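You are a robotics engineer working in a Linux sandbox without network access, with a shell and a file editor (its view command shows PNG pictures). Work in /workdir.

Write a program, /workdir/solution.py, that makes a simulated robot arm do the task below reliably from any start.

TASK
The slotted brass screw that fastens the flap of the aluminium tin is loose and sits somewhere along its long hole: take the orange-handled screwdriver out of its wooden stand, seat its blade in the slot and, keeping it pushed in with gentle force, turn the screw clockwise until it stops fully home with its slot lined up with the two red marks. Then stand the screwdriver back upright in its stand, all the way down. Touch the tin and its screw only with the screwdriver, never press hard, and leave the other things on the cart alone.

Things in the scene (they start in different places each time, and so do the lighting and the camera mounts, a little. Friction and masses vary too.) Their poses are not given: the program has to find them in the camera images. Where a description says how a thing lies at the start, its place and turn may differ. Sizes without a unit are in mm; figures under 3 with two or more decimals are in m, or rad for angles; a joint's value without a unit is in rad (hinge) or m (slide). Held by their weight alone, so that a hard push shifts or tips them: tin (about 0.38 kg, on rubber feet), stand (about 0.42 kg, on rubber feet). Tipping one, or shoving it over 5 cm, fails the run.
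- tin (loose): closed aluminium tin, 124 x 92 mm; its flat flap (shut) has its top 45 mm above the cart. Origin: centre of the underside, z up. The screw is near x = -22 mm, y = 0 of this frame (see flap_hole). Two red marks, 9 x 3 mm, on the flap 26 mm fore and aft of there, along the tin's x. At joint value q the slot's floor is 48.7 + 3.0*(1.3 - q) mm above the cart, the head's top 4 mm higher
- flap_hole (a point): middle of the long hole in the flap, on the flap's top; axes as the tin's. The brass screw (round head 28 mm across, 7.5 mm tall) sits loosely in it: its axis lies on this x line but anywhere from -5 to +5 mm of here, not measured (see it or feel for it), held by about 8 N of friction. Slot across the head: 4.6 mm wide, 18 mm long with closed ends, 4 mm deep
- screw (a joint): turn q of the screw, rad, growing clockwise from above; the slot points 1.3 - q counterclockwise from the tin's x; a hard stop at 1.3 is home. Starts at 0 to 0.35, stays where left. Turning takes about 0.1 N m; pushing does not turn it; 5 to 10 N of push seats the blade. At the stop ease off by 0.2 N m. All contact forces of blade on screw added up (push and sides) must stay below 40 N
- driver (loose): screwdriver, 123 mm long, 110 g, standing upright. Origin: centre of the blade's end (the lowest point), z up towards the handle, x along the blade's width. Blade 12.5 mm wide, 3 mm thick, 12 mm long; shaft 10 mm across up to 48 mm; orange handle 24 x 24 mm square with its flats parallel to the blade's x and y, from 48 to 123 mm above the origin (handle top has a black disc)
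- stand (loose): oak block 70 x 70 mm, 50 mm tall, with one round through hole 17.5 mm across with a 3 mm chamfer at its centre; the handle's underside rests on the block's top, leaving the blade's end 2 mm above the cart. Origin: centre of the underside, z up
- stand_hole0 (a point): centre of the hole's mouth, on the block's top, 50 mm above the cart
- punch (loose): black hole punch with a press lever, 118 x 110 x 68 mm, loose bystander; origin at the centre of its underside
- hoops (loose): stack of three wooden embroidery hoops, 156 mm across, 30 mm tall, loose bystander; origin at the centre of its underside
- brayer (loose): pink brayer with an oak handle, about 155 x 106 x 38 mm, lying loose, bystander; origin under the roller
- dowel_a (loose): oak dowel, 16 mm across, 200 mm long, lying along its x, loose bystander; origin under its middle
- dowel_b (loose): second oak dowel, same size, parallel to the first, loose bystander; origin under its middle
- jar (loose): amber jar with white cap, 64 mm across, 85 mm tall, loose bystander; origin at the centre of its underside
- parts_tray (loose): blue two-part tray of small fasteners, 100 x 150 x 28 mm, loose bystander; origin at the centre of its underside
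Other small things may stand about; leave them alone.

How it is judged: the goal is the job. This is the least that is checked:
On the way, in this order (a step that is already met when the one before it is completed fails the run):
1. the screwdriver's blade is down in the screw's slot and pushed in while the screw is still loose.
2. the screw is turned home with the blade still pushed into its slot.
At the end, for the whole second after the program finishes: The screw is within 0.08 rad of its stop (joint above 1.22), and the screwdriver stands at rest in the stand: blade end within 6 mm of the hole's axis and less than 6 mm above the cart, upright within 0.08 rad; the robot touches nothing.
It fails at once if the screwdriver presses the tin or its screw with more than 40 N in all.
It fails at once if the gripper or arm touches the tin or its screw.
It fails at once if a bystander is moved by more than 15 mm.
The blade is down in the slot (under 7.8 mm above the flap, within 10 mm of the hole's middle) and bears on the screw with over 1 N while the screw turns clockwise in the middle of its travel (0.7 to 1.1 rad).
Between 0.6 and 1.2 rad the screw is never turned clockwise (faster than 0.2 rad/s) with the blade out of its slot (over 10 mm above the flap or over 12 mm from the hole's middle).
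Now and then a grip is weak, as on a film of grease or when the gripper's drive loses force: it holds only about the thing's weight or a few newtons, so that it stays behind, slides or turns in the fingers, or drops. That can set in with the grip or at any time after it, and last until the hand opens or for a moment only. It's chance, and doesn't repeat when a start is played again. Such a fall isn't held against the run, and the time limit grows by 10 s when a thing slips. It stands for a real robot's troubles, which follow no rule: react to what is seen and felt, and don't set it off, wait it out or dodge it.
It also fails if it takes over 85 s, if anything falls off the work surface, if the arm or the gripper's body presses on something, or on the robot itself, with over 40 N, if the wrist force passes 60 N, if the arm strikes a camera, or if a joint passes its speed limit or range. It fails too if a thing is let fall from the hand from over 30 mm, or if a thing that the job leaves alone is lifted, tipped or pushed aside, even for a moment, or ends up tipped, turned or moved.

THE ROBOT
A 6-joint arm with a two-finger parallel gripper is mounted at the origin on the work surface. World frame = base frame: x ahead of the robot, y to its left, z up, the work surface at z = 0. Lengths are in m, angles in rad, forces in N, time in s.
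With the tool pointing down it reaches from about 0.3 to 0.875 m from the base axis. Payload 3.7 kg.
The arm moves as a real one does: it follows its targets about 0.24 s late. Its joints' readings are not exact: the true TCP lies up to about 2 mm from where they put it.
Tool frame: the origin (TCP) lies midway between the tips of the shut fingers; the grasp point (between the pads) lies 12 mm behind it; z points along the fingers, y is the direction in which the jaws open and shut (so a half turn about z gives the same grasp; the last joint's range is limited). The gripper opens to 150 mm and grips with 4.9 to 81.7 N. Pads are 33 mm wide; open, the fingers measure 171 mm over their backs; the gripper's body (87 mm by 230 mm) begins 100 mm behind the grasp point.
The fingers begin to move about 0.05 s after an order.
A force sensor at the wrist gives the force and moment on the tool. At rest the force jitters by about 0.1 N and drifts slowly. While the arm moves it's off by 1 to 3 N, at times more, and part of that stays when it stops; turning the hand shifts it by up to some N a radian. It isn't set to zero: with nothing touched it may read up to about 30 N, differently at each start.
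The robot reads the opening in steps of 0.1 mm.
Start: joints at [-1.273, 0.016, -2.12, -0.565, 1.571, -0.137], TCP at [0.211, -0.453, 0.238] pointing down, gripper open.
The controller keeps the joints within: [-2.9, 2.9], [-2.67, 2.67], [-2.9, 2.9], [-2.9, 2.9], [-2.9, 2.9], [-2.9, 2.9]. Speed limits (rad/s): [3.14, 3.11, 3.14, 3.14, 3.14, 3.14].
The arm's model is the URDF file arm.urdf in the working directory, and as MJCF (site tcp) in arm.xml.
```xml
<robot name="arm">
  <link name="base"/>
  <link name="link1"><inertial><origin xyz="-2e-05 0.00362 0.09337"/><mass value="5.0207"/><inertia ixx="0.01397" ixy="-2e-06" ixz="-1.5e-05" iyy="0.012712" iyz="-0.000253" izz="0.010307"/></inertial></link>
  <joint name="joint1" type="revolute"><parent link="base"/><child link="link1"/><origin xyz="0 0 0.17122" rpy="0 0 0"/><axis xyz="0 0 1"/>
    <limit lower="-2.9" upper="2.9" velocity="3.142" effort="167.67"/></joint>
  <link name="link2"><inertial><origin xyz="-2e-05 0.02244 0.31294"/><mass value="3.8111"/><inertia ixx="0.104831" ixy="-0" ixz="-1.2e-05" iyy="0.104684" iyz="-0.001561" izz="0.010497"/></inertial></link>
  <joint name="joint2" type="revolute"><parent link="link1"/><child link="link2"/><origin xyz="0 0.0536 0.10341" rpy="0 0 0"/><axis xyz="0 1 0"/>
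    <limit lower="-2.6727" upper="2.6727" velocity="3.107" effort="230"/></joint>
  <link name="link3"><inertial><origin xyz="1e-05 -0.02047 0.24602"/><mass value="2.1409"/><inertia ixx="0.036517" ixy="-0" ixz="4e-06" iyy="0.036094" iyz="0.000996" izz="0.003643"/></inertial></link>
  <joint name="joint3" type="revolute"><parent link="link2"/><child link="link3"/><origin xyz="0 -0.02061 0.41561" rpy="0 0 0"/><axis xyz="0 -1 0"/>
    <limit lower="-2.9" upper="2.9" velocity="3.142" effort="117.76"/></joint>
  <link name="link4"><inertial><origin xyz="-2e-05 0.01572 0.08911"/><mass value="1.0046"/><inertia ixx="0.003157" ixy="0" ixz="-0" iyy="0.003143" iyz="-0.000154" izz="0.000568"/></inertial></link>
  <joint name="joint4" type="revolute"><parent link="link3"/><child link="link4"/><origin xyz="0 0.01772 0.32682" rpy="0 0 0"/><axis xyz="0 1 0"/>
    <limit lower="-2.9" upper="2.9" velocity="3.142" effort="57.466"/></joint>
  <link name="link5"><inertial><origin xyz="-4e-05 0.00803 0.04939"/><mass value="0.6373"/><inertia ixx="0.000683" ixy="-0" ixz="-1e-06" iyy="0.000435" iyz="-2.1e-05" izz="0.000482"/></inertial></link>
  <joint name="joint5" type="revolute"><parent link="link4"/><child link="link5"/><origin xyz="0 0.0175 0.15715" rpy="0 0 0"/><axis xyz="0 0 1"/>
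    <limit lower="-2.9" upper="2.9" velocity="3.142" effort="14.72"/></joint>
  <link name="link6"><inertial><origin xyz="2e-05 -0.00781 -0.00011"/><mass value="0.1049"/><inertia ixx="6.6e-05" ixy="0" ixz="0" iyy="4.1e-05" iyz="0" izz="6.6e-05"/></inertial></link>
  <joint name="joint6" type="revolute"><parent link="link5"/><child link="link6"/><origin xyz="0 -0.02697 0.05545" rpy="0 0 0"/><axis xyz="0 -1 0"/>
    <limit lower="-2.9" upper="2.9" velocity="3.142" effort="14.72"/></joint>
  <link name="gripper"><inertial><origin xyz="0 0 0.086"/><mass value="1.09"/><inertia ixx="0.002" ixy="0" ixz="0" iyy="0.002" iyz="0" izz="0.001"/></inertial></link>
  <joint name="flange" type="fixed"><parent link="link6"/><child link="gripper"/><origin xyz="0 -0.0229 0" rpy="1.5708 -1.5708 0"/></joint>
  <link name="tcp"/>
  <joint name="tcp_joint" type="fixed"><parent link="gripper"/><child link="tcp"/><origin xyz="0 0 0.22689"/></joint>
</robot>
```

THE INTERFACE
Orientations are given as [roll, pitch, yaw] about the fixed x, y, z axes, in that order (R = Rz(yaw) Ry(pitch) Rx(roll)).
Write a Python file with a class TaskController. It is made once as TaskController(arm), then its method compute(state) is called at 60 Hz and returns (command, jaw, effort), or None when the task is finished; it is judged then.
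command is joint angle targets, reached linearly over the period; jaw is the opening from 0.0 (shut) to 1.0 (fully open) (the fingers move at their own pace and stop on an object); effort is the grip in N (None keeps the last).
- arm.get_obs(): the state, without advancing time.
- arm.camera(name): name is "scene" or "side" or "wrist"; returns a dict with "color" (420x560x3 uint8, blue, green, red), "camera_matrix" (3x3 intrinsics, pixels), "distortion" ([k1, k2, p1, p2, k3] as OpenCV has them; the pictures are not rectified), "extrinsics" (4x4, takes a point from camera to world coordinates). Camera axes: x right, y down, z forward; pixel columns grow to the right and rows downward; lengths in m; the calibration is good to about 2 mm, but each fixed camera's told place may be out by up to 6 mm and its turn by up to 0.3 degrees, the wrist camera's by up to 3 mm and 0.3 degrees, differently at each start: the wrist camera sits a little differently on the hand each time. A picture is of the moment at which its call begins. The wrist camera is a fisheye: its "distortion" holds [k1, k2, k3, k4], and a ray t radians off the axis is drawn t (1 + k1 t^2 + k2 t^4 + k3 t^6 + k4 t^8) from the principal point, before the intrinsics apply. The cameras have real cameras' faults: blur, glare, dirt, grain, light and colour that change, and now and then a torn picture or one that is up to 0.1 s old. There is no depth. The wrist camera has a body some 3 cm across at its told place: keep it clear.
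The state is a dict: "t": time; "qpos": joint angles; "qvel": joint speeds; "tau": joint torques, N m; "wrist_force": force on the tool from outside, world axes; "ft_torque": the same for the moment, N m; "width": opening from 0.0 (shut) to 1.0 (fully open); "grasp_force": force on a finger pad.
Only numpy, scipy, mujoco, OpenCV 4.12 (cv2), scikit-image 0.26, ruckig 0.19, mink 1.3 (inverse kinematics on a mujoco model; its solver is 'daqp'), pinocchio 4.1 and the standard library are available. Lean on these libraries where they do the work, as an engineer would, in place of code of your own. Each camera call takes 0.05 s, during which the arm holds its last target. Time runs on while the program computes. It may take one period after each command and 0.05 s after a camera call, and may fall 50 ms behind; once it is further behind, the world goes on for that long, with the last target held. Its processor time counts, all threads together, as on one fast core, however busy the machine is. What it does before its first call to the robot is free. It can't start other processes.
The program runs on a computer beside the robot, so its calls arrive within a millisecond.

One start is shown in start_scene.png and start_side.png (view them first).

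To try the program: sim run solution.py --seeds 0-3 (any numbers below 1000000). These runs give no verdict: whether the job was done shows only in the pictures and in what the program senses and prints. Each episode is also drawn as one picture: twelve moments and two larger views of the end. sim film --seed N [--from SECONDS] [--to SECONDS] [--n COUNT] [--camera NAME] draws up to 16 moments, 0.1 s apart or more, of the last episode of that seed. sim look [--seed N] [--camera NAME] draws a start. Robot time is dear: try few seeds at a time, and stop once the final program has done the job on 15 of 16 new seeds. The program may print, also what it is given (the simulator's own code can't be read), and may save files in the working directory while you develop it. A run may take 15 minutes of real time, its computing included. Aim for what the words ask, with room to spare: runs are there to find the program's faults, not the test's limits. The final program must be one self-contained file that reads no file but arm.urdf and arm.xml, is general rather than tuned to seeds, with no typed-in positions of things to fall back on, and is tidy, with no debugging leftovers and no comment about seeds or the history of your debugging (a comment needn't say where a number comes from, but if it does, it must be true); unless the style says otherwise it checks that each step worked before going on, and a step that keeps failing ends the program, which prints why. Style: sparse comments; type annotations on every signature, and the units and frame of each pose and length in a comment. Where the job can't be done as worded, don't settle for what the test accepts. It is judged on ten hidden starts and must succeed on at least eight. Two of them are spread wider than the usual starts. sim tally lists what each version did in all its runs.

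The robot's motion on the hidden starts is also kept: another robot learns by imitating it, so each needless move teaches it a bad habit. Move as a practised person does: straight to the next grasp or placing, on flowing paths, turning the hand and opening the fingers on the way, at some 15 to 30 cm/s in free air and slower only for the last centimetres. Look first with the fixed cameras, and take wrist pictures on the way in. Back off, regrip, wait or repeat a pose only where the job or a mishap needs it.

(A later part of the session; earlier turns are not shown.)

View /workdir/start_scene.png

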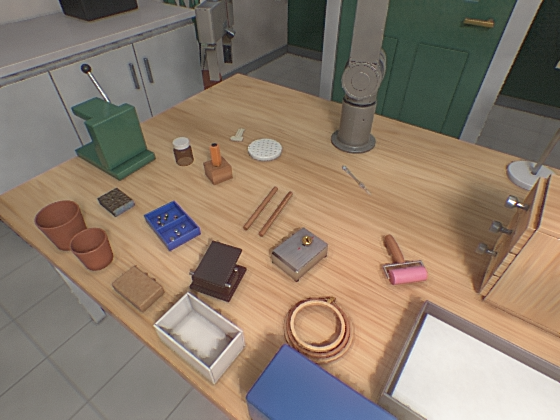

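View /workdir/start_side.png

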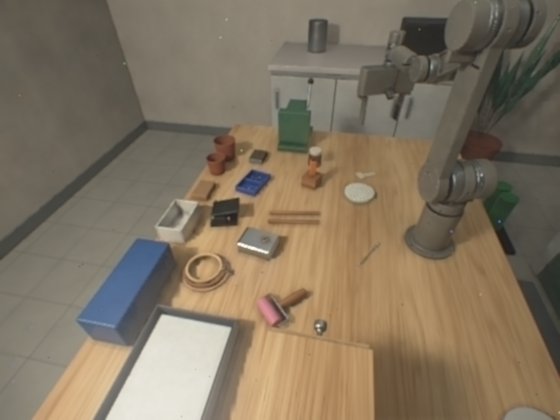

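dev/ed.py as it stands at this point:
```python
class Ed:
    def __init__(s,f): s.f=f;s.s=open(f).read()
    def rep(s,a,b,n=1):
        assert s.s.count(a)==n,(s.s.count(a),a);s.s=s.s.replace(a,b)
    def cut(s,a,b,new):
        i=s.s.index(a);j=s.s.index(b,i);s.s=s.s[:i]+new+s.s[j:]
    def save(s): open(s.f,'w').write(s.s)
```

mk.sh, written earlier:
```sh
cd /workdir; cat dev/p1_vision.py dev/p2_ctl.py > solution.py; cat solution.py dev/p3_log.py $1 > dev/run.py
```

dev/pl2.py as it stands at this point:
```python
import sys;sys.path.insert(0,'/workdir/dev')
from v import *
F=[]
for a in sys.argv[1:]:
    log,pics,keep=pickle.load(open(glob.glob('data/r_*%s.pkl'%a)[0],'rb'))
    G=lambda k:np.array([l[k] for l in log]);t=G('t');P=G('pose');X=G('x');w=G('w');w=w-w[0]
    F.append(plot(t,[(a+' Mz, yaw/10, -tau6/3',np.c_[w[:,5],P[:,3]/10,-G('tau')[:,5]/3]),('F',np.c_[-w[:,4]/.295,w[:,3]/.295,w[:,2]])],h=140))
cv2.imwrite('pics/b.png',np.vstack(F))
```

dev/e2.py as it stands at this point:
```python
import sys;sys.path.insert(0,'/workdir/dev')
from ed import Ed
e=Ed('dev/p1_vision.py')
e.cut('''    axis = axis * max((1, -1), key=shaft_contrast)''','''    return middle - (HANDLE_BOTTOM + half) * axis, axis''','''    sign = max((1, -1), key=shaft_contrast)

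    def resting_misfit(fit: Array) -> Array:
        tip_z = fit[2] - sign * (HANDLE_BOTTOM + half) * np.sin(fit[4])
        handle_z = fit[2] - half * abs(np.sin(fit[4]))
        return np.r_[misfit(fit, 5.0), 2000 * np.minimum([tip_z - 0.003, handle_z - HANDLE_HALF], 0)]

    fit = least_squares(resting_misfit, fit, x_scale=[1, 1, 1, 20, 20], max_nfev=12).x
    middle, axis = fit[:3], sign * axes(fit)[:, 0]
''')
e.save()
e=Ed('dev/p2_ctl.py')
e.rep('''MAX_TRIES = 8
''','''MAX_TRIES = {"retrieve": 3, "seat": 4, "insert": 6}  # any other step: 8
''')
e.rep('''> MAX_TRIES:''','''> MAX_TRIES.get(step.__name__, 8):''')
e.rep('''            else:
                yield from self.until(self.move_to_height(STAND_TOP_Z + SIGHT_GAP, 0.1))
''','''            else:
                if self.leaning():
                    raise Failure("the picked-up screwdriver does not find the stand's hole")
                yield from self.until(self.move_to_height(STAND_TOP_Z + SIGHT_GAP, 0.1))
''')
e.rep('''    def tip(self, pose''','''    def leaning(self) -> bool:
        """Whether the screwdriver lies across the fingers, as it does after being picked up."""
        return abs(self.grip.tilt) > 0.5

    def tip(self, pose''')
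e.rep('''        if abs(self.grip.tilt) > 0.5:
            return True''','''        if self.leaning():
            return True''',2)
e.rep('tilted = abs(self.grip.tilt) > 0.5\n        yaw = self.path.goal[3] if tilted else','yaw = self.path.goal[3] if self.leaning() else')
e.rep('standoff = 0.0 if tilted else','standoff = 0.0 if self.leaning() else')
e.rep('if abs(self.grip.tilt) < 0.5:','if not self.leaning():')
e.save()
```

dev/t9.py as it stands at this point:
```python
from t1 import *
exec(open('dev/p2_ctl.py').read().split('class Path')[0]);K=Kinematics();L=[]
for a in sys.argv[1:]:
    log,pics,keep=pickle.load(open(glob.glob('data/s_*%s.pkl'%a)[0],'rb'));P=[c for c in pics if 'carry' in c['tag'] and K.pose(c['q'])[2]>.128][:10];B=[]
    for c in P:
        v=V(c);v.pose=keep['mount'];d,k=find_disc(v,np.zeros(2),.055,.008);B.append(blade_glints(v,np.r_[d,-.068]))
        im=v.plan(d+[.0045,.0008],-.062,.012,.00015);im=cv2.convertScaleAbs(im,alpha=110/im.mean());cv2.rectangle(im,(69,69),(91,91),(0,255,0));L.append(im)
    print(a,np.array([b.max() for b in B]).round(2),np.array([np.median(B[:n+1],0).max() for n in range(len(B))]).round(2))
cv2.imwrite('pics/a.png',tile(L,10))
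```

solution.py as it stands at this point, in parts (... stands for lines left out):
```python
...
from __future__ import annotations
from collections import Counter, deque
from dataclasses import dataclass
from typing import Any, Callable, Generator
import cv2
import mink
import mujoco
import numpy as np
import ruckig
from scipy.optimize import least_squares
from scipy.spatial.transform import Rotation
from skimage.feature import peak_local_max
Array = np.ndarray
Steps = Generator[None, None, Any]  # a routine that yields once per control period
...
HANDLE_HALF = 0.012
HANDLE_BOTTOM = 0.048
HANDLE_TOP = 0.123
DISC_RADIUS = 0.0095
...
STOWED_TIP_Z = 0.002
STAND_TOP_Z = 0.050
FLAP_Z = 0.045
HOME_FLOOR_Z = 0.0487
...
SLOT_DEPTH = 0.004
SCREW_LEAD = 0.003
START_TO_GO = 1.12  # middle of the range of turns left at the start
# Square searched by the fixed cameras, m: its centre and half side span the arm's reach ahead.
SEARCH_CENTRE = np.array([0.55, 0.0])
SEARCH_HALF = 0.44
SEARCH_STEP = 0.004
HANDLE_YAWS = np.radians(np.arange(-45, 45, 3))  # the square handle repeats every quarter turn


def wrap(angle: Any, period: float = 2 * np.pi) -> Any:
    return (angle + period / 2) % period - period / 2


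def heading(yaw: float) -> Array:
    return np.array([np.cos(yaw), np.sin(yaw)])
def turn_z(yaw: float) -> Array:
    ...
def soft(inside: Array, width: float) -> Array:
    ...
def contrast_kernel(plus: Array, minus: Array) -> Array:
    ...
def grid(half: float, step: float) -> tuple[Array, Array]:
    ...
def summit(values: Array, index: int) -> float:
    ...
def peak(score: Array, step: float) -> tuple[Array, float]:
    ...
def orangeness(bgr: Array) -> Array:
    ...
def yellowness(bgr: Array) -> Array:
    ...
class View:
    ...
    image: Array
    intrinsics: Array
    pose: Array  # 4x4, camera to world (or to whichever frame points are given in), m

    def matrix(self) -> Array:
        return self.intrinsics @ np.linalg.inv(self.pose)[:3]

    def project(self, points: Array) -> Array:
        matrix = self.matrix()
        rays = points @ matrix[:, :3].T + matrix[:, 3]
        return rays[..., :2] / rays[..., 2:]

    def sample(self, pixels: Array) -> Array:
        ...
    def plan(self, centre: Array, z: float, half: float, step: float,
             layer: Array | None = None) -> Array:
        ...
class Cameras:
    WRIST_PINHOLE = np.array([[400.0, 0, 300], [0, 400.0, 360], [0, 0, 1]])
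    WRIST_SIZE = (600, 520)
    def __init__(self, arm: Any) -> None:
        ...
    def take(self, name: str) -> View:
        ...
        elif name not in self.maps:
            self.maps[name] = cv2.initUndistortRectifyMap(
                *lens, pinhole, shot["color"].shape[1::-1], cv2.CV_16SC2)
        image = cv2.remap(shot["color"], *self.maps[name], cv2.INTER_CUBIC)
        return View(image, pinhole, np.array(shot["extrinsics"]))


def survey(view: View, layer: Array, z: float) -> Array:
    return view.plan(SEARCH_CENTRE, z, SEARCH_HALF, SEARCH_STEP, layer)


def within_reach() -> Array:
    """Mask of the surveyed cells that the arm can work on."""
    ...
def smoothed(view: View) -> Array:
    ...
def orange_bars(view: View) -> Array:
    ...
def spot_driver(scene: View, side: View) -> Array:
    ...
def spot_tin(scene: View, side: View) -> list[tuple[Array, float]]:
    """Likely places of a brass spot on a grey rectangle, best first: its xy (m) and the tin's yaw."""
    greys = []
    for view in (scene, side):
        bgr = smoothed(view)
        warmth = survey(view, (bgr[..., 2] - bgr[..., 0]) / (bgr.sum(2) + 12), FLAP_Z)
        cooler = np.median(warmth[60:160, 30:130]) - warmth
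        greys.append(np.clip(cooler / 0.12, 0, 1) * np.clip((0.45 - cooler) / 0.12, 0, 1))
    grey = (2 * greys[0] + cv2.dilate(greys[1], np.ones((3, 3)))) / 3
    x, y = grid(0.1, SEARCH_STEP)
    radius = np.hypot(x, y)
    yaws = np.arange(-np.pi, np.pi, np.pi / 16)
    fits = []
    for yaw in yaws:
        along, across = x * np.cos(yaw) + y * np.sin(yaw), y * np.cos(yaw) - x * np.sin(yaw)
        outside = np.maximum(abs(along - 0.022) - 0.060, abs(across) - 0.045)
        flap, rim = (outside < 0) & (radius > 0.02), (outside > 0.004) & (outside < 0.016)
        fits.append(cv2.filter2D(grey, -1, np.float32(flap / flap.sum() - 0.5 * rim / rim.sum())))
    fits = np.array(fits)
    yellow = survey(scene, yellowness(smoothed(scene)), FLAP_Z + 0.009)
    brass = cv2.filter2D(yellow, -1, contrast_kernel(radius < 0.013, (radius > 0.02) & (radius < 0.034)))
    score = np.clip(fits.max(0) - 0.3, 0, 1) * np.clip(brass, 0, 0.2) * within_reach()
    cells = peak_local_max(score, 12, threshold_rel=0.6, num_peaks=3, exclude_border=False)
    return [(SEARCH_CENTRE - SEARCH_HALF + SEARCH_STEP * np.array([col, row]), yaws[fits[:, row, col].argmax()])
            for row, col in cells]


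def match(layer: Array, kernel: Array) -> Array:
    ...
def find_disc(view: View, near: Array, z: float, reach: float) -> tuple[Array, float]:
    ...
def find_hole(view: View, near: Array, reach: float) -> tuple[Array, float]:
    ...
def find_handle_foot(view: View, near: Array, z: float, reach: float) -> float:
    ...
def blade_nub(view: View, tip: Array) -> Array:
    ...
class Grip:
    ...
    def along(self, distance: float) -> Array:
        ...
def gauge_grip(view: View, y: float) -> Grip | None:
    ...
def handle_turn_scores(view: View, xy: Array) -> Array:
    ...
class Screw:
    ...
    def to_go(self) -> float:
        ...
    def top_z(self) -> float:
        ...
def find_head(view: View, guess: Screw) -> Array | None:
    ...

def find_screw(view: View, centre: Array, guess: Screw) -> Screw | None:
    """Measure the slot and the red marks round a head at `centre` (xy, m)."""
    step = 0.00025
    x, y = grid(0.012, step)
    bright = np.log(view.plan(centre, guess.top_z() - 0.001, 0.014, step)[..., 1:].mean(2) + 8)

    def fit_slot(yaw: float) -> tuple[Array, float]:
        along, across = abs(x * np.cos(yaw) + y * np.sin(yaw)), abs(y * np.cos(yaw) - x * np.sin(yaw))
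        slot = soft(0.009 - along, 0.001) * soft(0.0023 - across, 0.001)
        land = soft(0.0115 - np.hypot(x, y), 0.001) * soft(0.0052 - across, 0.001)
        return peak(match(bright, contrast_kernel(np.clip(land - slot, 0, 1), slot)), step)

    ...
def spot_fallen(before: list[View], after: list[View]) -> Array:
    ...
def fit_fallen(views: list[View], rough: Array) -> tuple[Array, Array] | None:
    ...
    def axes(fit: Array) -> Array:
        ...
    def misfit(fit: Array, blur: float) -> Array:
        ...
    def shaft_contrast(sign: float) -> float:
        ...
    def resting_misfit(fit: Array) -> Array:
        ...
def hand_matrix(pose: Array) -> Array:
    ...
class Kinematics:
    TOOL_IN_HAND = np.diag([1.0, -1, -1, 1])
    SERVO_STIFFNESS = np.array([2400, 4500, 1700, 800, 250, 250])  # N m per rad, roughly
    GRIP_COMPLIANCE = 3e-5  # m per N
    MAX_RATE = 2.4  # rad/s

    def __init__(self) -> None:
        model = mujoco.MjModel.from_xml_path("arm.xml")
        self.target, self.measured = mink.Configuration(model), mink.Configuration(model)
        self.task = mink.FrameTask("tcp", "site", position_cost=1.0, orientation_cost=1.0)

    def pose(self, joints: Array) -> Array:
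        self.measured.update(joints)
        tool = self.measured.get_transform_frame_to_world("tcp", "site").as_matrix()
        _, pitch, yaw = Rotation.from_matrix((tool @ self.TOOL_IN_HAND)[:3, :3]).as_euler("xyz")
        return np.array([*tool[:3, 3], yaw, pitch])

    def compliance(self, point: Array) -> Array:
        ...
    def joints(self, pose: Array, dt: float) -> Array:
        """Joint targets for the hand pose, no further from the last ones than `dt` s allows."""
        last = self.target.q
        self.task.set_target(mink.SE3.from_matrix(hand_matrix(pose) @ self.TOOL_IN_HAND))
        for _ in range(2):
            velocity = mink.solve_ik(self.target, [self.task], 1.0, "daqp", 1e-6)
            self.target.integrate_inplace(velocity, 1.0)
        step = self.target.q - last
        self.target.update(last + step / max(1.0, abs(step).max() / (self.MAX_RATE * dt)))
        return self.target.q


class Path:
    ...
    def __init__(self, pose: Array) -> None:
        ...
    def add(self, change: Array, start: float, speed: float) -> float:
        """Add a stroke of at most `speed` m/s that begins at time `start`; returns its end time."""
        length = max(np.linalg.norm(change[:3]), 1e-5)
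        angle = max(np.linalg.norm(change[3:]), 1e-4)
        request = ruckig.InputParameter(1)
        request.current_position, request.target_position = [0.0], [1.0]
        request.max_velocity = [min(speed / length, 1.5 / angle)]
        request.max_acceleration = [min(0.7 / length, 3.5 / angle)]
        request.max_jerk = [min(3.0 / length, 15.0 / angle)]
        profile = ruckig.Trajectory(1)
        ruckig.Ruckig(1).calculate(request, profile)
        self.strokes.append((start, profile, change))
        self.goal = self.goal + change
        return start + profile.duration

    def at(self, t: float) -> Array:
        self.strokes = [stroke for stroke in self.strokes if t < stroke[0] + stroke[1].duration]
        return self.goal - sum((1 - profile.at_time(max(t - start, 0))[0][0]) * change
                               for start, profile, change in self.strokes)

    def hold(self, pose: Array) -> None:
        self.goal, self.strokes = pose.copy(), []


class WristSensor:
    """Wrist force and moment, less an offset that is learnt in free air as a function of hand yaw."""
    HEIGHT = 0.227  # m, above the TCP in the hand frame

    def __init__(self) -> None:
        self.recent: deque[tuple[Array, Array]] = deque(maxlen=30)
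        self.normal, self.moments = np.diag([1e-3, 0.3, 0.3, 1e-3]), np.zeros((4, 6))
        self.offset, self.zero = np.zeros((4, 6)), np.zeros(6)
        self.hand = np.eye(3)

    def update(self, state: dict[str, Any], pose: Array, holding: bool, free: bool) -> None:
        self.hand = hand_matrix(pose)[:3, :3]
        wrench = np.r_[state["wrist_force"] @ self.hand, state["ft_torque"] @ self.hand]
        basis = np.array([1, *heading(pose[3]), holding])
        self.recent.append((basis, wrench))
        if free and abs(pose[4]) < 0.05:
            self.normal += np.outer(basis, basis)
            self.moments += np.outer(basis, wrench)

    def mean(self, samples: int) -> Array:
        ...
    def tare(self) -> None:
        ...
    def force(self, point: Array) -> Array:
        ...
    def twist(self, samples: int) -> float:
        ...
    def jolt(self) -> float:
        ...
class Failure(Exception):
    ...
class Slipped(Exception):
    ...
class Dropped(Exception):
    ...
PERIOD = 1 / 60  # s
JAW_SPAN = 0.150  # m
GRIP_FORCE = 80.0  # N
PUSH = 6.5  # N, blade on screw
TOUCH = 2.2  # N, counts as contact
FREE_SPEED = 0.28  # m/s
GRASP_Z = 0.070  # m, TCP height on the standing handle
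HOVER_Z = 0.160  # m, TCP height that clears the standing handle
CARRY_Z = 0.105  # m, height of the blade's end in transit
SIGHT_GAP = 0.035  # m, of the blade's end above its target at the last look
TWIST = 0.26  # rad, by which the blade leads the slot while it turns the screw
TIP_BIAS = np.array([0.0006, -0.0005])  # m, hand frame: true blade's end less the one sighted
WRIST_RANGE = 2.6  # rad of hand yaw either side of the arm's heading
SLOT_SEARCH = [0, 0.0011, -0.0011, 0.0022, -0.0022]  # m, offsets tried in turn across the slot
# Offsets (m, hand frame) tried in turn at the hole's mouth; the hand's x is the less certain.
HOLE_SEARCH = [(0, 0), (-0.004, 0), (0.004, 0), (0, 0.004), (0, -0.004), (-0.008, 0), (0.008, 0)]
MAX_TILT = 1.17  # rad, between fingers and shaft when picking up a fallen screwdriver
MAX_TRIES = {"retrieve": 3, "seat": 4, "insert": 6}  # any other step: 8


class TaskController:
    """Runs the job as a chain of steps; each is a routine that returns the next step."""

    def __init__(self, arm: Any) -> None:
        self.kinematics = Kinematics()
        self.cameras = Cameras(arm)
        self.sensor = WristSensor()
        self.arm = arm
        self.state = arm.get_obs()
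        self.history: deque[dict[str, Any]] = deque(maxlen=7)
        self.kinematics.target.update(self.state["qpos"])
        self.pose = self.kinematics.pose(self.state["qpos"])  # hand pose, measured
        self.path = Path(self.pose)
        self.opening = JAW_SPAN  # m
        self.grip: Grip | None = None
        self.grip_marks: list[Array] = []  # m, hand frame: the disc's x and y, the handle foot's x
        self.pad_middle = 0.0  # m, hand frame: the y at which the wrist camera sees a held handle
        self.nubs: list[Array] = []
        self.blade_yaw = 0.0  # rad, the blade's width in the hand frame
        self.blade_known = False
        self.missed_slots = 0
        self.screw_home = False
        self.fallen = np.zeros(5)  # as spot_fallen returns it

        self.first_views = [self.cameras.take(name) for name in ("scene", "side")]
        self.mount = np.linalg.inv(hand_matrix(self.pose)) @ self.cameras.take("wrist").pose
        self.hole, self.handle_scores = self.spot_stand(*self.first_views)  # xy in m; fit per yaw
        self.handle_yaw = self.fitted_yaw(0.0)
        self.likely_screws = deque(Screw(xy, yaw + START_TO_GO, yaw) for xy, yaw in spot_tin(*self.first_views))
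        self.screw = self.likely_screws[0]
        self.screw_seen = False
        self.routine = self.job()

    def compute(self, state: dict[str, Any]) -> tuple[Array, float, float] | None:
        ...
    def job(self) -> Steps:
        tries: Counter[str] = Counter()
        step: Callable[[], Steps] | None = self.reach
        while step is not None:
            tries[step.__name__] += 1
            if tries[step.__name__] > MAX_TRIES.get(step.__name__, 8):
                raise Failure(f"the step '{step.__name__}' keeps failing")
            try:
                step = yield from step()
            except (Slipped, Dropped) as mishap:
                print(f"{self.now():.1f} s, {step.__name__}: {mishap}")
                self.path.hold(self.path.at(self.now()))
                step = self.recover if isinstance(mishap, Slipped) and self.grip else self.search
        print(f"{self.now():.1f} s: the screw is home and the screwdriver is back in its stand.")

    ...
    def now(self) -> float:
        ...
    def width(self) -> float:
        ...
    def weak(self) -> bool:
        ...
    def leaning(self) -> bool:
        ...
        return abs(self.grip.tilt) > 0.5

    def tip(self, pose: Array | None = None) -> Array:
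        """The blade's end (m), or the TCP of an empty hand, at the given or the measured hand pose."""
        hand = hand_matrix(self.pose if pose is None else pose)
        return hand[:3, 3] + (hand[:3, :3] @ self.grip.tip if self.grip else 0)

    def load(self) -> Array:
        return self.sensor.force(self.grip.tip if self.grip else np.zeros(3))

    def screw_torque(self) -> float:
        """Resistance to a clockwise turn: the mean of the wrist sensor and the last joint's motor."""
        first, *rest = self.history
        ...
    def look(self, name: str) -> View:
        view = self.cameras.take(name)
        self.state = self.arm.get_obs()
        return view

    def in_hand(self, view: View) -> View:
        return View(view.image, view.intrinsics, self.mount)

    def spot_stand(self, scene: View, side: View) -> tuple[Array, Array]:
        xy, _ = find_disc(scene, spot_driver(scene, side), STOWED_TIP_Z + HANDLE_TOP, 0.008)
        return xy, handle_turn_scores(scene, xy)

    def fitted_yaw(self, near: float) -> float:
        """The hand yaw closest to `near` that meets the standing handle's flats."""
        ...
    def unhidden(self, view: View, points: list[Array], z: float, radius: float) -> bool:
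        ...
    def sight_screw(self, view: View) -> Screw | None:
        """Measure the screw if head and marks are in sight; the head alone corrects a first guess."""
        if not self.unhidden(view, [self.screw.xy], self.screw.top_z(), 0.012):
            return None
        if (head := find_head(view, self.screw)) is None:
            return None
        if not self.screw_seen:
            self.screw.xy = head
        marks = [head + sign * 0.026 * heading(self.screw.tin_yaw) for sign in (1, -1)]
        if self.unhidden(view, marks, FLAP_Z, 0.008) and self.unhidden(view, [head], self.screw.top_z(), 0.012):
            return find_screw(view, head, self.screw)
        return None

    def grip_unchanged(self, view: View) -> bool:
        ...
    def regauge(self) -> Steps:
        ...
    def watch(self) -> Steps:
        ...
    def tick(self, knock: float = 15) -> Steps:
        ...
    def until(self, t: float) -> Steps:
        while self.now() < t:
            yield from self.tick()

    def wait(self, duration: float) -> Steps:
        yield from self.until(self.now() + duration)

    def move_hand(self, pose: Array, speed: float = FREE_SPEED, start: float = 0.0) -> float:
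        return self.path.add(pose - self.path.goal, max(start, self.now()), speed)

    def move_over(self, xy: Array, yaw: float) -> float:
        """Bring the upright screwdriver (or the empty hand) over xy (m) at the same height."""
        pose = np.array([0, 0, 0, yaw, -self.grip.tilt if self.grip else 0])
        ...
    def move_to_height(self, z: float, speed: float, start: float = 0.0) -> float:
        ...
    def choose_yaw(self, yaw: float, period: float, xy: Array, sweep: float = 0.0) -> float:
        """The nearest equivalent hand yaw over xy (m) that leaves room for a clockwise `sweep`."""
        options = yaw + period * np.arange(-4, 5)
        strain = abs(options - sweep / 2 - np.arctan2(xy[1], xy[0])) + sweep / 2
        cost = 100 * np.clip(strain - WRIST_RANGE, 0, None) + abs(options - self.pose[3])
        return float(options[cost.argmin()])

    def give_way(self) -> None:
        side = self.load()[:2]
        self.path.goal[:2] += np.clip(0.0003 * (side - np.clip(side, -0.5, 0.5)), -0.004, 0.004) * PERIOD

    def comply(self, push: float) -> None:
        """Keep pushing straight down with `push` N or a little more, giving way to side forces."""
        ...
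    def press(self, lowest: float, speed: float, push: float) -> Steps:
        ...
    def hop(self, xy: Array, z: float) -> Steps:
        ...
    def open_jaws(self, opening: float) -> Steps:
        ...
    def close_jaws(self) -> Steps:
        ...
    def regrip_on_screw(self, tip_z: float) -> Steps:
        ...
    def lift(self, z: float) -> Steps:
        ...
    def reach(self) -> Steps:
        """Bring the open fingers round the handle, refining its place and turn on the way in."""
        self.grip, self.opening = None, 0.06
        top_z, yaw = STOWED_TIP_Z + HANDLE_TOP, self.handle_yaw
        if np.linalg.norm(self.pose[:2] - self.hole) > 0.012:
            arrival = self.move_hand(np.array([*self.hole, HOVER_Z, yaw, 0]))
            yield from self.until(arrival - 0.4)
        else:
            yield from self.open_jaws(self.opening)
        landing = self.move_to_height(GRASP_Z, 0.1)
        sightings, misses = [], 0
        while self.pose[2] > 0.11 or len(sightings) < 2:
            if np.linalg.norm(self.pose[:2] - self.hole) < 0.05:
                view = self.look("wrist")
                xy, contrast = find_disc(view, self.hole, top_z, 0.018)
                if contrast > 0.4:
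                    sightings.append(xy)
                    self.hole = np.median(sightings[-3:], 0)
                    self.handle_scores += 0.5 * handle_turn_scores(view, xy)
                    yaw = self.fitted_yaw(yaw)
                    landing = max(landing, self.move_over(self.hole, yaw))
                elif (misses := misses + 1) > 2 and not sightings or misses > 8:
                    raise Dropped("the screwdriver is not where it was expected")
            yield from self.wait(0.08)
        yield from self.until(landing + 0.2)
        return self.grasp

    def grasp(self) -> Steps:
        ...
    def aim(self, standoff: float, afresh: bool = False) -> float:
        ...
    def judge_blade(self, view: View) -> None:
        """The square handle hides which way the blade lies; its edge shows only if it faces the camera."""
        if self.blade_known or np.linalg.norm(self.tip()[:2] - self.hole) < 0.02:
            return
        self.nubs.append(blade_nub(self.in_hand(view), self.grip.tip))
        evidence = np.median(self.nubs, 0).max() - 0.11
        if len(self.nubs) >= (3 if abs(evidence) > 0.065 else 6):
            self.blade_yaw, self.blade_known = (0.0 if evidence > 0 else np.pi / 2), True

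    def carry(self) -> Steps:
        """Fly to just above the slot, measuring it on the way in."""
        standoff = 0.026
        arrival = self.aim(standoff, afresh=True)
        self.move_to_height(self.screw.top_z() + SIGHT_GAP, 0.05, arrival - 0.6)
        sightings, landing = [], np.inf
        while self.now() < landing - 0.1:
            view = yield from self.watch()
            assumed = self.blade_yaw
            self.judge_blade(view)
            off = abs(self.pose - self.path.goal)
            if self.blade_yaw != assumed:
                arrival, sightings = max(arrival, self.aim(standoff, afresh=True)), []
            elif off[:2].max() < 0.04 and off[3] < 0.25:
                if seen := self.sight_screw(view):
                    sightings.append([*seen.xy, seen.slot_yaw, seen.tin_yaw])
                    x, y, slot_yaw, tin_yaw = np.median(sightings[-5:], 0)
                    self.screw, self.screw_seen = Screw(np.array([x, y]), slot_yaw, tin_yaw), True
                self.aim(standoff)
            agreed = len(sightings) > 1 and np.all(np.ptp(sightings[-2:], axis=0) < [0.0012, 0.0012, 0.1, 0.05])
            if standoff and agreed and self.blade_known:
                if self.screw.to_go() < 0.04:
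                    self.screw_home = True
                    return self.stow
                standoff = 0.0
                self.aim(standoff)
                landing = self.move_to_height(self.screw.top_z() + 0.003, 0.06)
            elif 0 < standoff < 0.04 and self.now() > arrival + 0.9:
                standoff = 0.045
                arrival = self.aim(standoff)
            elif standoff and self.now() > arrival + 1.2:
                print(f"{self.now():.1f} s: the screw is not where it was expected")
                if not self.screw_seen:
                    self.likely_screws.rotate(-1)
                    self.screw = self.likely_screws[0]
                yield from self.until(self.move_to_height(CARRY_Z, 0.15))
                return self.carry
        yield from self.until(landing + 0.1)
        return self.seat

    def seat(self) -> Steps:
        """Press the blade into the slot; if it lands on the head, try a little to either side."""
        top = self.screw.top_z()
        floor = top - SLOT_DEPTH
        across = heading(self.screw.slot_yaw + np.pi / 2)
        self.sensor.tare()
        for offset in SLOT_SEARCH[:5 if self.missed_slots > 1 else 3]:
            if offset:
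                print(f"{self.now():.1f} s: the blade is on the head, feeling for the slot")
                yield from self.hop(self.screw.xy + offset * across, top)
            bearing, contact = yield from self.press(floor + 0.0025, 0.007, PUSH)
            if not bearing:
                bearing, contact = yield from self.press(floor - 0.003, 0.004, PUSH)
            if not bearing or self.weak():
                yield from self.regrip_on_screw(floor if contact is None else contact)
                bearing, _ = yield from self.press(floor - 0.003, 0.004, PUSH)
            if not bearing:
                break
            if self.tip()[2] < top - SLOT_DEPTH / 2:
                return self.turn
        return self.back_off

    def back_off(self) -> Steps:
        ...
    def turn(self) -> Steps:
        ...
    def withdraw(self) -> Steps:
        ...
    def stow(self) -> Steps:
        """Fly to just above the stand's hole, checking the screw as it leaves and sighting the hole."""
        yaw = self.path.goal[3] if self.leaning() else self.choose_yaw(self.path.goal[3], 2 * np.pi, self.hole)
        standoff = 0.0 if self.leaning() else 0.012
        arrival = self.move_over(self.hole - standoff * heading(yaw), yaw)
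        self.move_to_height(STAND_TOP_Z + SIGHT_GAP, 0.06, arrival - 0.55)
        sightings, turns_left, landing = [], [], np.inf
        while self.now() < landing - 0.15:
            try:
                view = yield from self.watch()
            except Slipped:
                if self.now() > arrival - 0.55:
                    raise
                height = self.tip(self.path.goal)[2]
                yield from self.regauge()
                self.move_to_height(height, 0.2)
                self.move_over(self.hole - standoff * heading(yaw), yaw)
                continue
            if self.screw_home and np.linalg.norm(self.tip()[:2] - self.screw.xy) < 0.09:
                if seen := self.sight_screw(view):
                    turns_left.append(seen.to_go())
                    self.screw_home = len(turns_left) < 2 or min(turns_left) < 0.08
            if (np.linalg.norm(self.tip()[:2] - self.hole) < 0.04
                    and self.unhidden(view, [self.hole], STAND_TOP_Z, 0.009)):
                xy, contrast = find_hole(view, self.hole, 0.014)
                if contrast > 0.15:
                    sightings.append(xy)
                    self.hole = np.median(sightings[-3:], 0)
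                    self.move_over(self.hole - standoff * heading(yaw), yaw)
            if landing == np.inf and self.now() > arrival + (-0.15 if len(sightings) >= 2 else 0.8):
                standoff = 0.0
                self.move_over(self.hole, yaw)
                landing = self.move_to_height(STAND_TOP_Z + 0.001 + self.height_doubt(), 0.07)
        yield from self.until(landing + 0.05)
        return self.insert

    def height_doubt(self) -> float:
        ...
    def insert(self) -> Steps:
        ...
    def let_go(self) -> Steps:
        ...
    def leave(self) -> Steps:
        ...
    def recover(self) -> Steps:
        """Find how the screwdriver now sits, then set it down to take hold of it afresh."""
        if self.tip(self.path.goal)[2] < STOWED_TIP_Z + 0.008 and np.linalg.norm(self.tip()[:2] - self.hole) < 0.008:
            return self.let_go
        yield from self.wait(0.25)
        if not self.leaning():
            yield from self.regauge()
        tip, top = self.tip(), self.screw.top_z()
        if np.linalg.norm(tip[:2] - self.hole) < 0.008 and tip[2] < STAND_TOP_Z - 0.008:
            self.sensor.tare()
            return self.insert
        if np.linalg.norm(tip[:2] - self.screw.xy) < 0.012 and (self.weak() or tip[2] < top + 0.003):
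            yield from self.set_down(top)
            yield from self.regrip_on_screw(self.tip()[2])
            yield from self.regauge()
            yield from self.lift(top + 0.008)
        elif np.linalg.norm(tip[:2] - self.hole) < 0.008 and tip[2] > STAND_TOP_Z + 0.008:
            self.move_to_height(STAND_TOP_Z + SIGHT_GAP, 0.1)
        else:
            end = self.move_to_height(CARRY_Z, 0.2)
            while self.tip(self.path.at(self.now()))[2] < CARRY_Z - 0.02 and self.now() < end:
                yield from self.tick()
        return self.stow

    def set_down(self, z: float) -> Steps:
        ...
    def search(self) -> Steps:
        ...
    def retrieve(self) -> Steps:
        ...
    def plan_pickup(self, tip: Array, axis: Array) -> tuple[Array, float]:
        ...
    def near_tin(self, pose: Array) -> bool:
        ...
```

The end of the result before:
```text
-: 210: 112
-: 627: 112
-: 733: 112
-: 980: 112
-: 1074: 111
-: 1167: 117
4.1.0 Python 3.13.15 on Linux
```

```bash
cd /workdir; cat > dev/e4.py <<'E'
import sys;sys.path.insert(0,'/workdir/dev')
from ed import Ed
def doc(e,sig,text):
    i=e.s.index(sig);assert e.s.count(sig)==1,sig
    ind=i-e.s.rfind('\n',0,i)-1;j=e.s.index(':\n',i)+2
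    e.s=e.s[:j]+' '*(ind+4)+'"""'+text+'"""\n'+e.s[j:]
e=Ed('dev/p1_vision.py')
doc(e,'def project(','Pixels of points (m, in the frame that `pose` leads to).')
doc(e,'def survey(','Plan view of the whole search square at height z (m).')
doc(e,'def fit_slot(',"Offset (m) and contrast of the best slot that points along `yaw` (rad).")
e.rep('''    return [(SEARCH_CENTRE - SEARCH_HALF + SEARCH_STEP * np.array([col, row]), yaws[fits[:, row, col].argmax()])
            for row, col in cells]''','''    corner = SEARCH_CENTRE - SEARCH_HALF
    return [(corner + SEARCH_STEP * np.array([col, row]), yaws[fits[:, row, col].argmax()])
            for row, col in cells]''')
e.rep('def wrap(angle: Any, period: float = 2 * np.pi) -> Any:','def wrap(angle: float, period: float = 2 * np.pi) -> float:')
e.save()
e=Ed('dev/p2_ctl.py')
doc(e,'def pose(self','The hand pose (m, rad, world) at these joint angles.')
doc(e,'def at(self','The commanded hand pose (m, rad, world) at time t.')
doc(e,'def hold(self','Drop all strokes and stay at this hand pose (m, rad, world).')
doc(e,'def update(self','Take a reading at the hand pose (m, rad, world); learn from it if nothing is touched.')
doc(e,'def move_hand(','Add a stroke to the hand pose (m, rad, world) at `speed` m/s; returns its end time.')
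doc(e,'def spot_stand(',"xy (m) of the standing screwdriver, and its handle's fit at each of HANDLE_YAWS.")
doc(e,'def load(',"Force (N, world) on the blade's end.")
doc(e,'def give_way(',"Drift away from side forces.")
e.rep('''Add a stroke of at most `speed` m/s that begins at time `start`; returns its end time."""''','''Add a change of pose (m, rad, world) from time `start` at `speed` m/s; returns its end time."""''')
e.rep('''Joint targets for the hand pose, no further''','''Joint targets for the hand pose (m, rad, world), no further''')
e.rep('''            yield from self.regrip_on_screw(self.tip()[2])
            yield from self.regauge()
''','''            yield from self.regrip_on_screw(self.tip()[2])
''')
e.rep('''        self.likely_screws = deque(Screw(xy, yaw + START_TO_GO, yaw) for xy, yaw in spot_tin(*self.first_views))
        self.screw = self.likely_screws[0]
        self.screw_seen = False
''','''        self.likely_screws = deque(Screw(xy, yaw + START_TO_GO, yaw)
                                   for xy, yaw in spot_tin(*self.first_views))
        self.screw = self.likely_screws[0] if self.likely_screws else None
        self.screw_seen = False
''')
e.rep('''        tries: Counter[str] = Counter()
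''','''        if self.screw is None:
            raise Failure("the tin is not to be seen")
        tries: Counter[str] = Counter()
''')
e.rep('''        if self.unhidden(view, marks, FLAP_Z, 0.008) and self.unhidden(view, [head], self.screw.top_z(), 0.012):
            return find_screw(view, head, self.screw)
        return None
''','''        in_sight = self.unhidden(view, marks, FLAP_Z, 0.008) and self.unhidden(view, [head], top, 0.012)
        return find_screw(view, head, self.screw) if in_sight else None
''')
e.rep('''        if not self.unhidden(view, [self.screw.xy], self.screw.top_z(), 0.012):''','''        top = self.screw.top_z()
        if not self.unhidden(view, [self.screw.xy], top, 0.012):''')
e.rep('''            agreed = len(sightings) > 1 and np.all(np.ptp(sightings[-2:], axis=0) < [0.0012, 0.0012, 0.1, 0.05])
''','''            agreed = len(sightings) > 1 and np.all(np.ptp(sightings[-2:], axis=0) < AGREEMENT)
''')
e.rep('''MAX_TILT =''','''AGREEMENT = [0.0012, 0.0012, 0.1, 0.05]  # m, m, rad, rad: between two sightings of the screw
MAX_TILT =''')
e.rep('''        if self.tip(self.path.goal)[2] < STOWED_TIP_Z + 0.008 and np.linalg.norm(self.tip()[:2] - self.hole) < 0.008:
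''','''        if self.tip(self.path.goal)[2] < STOWED_TIP_Z + 0.008 and self.from_hole() < 0.008:
''')
e.rep('np.linalg.norm(tip[:2] - self.hole)','self.from_hole()',2)
e.rep('''            if (np.linalg.norm(self.tip()[:2] - self.hole) < 0.04
                    and self.unhidden(view, [self.hole], STAND_TOP_Z, 0.009)):''','''            if self.from_hole() < 0.04 and self.unhidden(view, [self.hole], STAND_TOP_Z, 0.009):''')
e.rep('np.linalg.norm(self.tip()[:2] - self.hole)','self.from_hole()')
e.rep('np.linalg.norm(self.pose[:2] - self.hole)','self.from_hole()',3)
e.rep('''    def load(self)''','''    def from_hole(self) -> float:
        """Level distance (m) of the blade's end, or of the empty hand, from the stand's hole."""
        return float(np.linalg.norm(self.tip()[:2] - self.hole))

    def load(self)''')
e.rep('''        standoff = 0.026
''','''        standoff = 0.026  # m, keeps the screw in the wrist camera's sight
''')
e.rep('''standoff = 0.0 if self.leaning() else 0.012
''','''standoff = 0.0 if self.leaning() else 0.012  # m, keeps the hole in the wrist camera's sight
''')
e.rep('''MAX_TRIES = {"retrieve": 3, "seat": 4, "insert": 6}  # any other step: 8
''','''MAX_TRIES = {"retrieve": 3, "seat": 4, "insert": 6}
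DEFAULT_TRIES = 8
''')
e.rep('step.__name__, 8)','step.__name__, DEFAULT_TRIES)')
e.rep('''        print(f"{self.now():.1f} s: the screw is home and the screwdriver is back in its stand.")
''','''        self.say("the screw is home and the screwdriver is back in its stand")

    def say(self, news: str) -> None:
        print(f"{self.now():.1f} s: {news}.")
''')
e.rep('''print(f"{self.now():.1f} s, {step.__name__}: {mishap}")''','''self.say(f"{mishap} during '{step.__name__}'")''')
import re
e.s=re.sub(r'print\(f"\{self.now\(\):.1f\} s: ([^{]*)"\)',r'self.say("\1")',e.s)
e.save()
E
python3 dev/e4.py; sh dev/mk.sh; python3 -m pyflakes solution.py; awk 'length>110{print FNR": "$0}' solution.py; python3 - <<'E'
import ast
T=ast.parse(open('/workdir/solution.py').read())
for n in ast.walk(T):
    if isinstance(n,ast.FunctionDef):
        if n.returns is None or any(a.annotation is None and a.arg!='self' for a in n.args.args): print('ANN',n.name)
        if not ast.get_docstring(n): print(n.name,end=' ')
src=open('/workdir/solution.py').read()
import re
for n in T.body:
    if isinstance(n,ast.Assign) and len(re.findall(r'\b'+n.targets[0].id+r'\b',src))<2: print('UNUSED',n.targets[0].id)
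for n in ast.walk(T):
    if isinstance(n,ast.FunctionDef) and len(re.findall(r'\b'+n.name+r'\b',src))<2: print('UNUSED',n.name)
E
grep -n "print\|say(" solution.py
```

```text
488:         """Joint targets for the hand pose (m, rad, world), no further from the last ones than `dt` s allows."""
1098:         yaw = self.path.goal[3] if self.leaning() else self.choose_yaw(self.path.goal[3], 2 * np.pi, self.hole)
wrap heading turn_z contrast_kernel orangeness yellowness smoothed match matrix sample __init__ take axes misfit shaft_contrast resting_misfit __init__ __init__ __init__ mean tare twist __init__ compute job say now weak look in_hand regauge until wait close_jaws grasp withdraw let_go UNUSED compute
653:            print(f"Stopped: {failure}.")
670:                self.say(f"{mishap} during '{step.__name__}'")
673:        self.say("the screw is home and the screwdriver is back in its stand")
675:    def say(self, news: str) -> None:
676:        print(f"{self.now():.1f} s: {news}.")
901:        self.say("the grip is weak, taking hold afresh")
955:            self.say("the fingers have not closed on the handle's flats")
959:            self.say("the grip is not sound")
1016:                self.say("the screw is not where it was expected")
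1033:                self.say("the blade is on the head, feeling for the slot")
1049:        self.say("the blade has not engaged the slot")
1142:                    self.say("the blade is on the stand, feeling for the hole")
```

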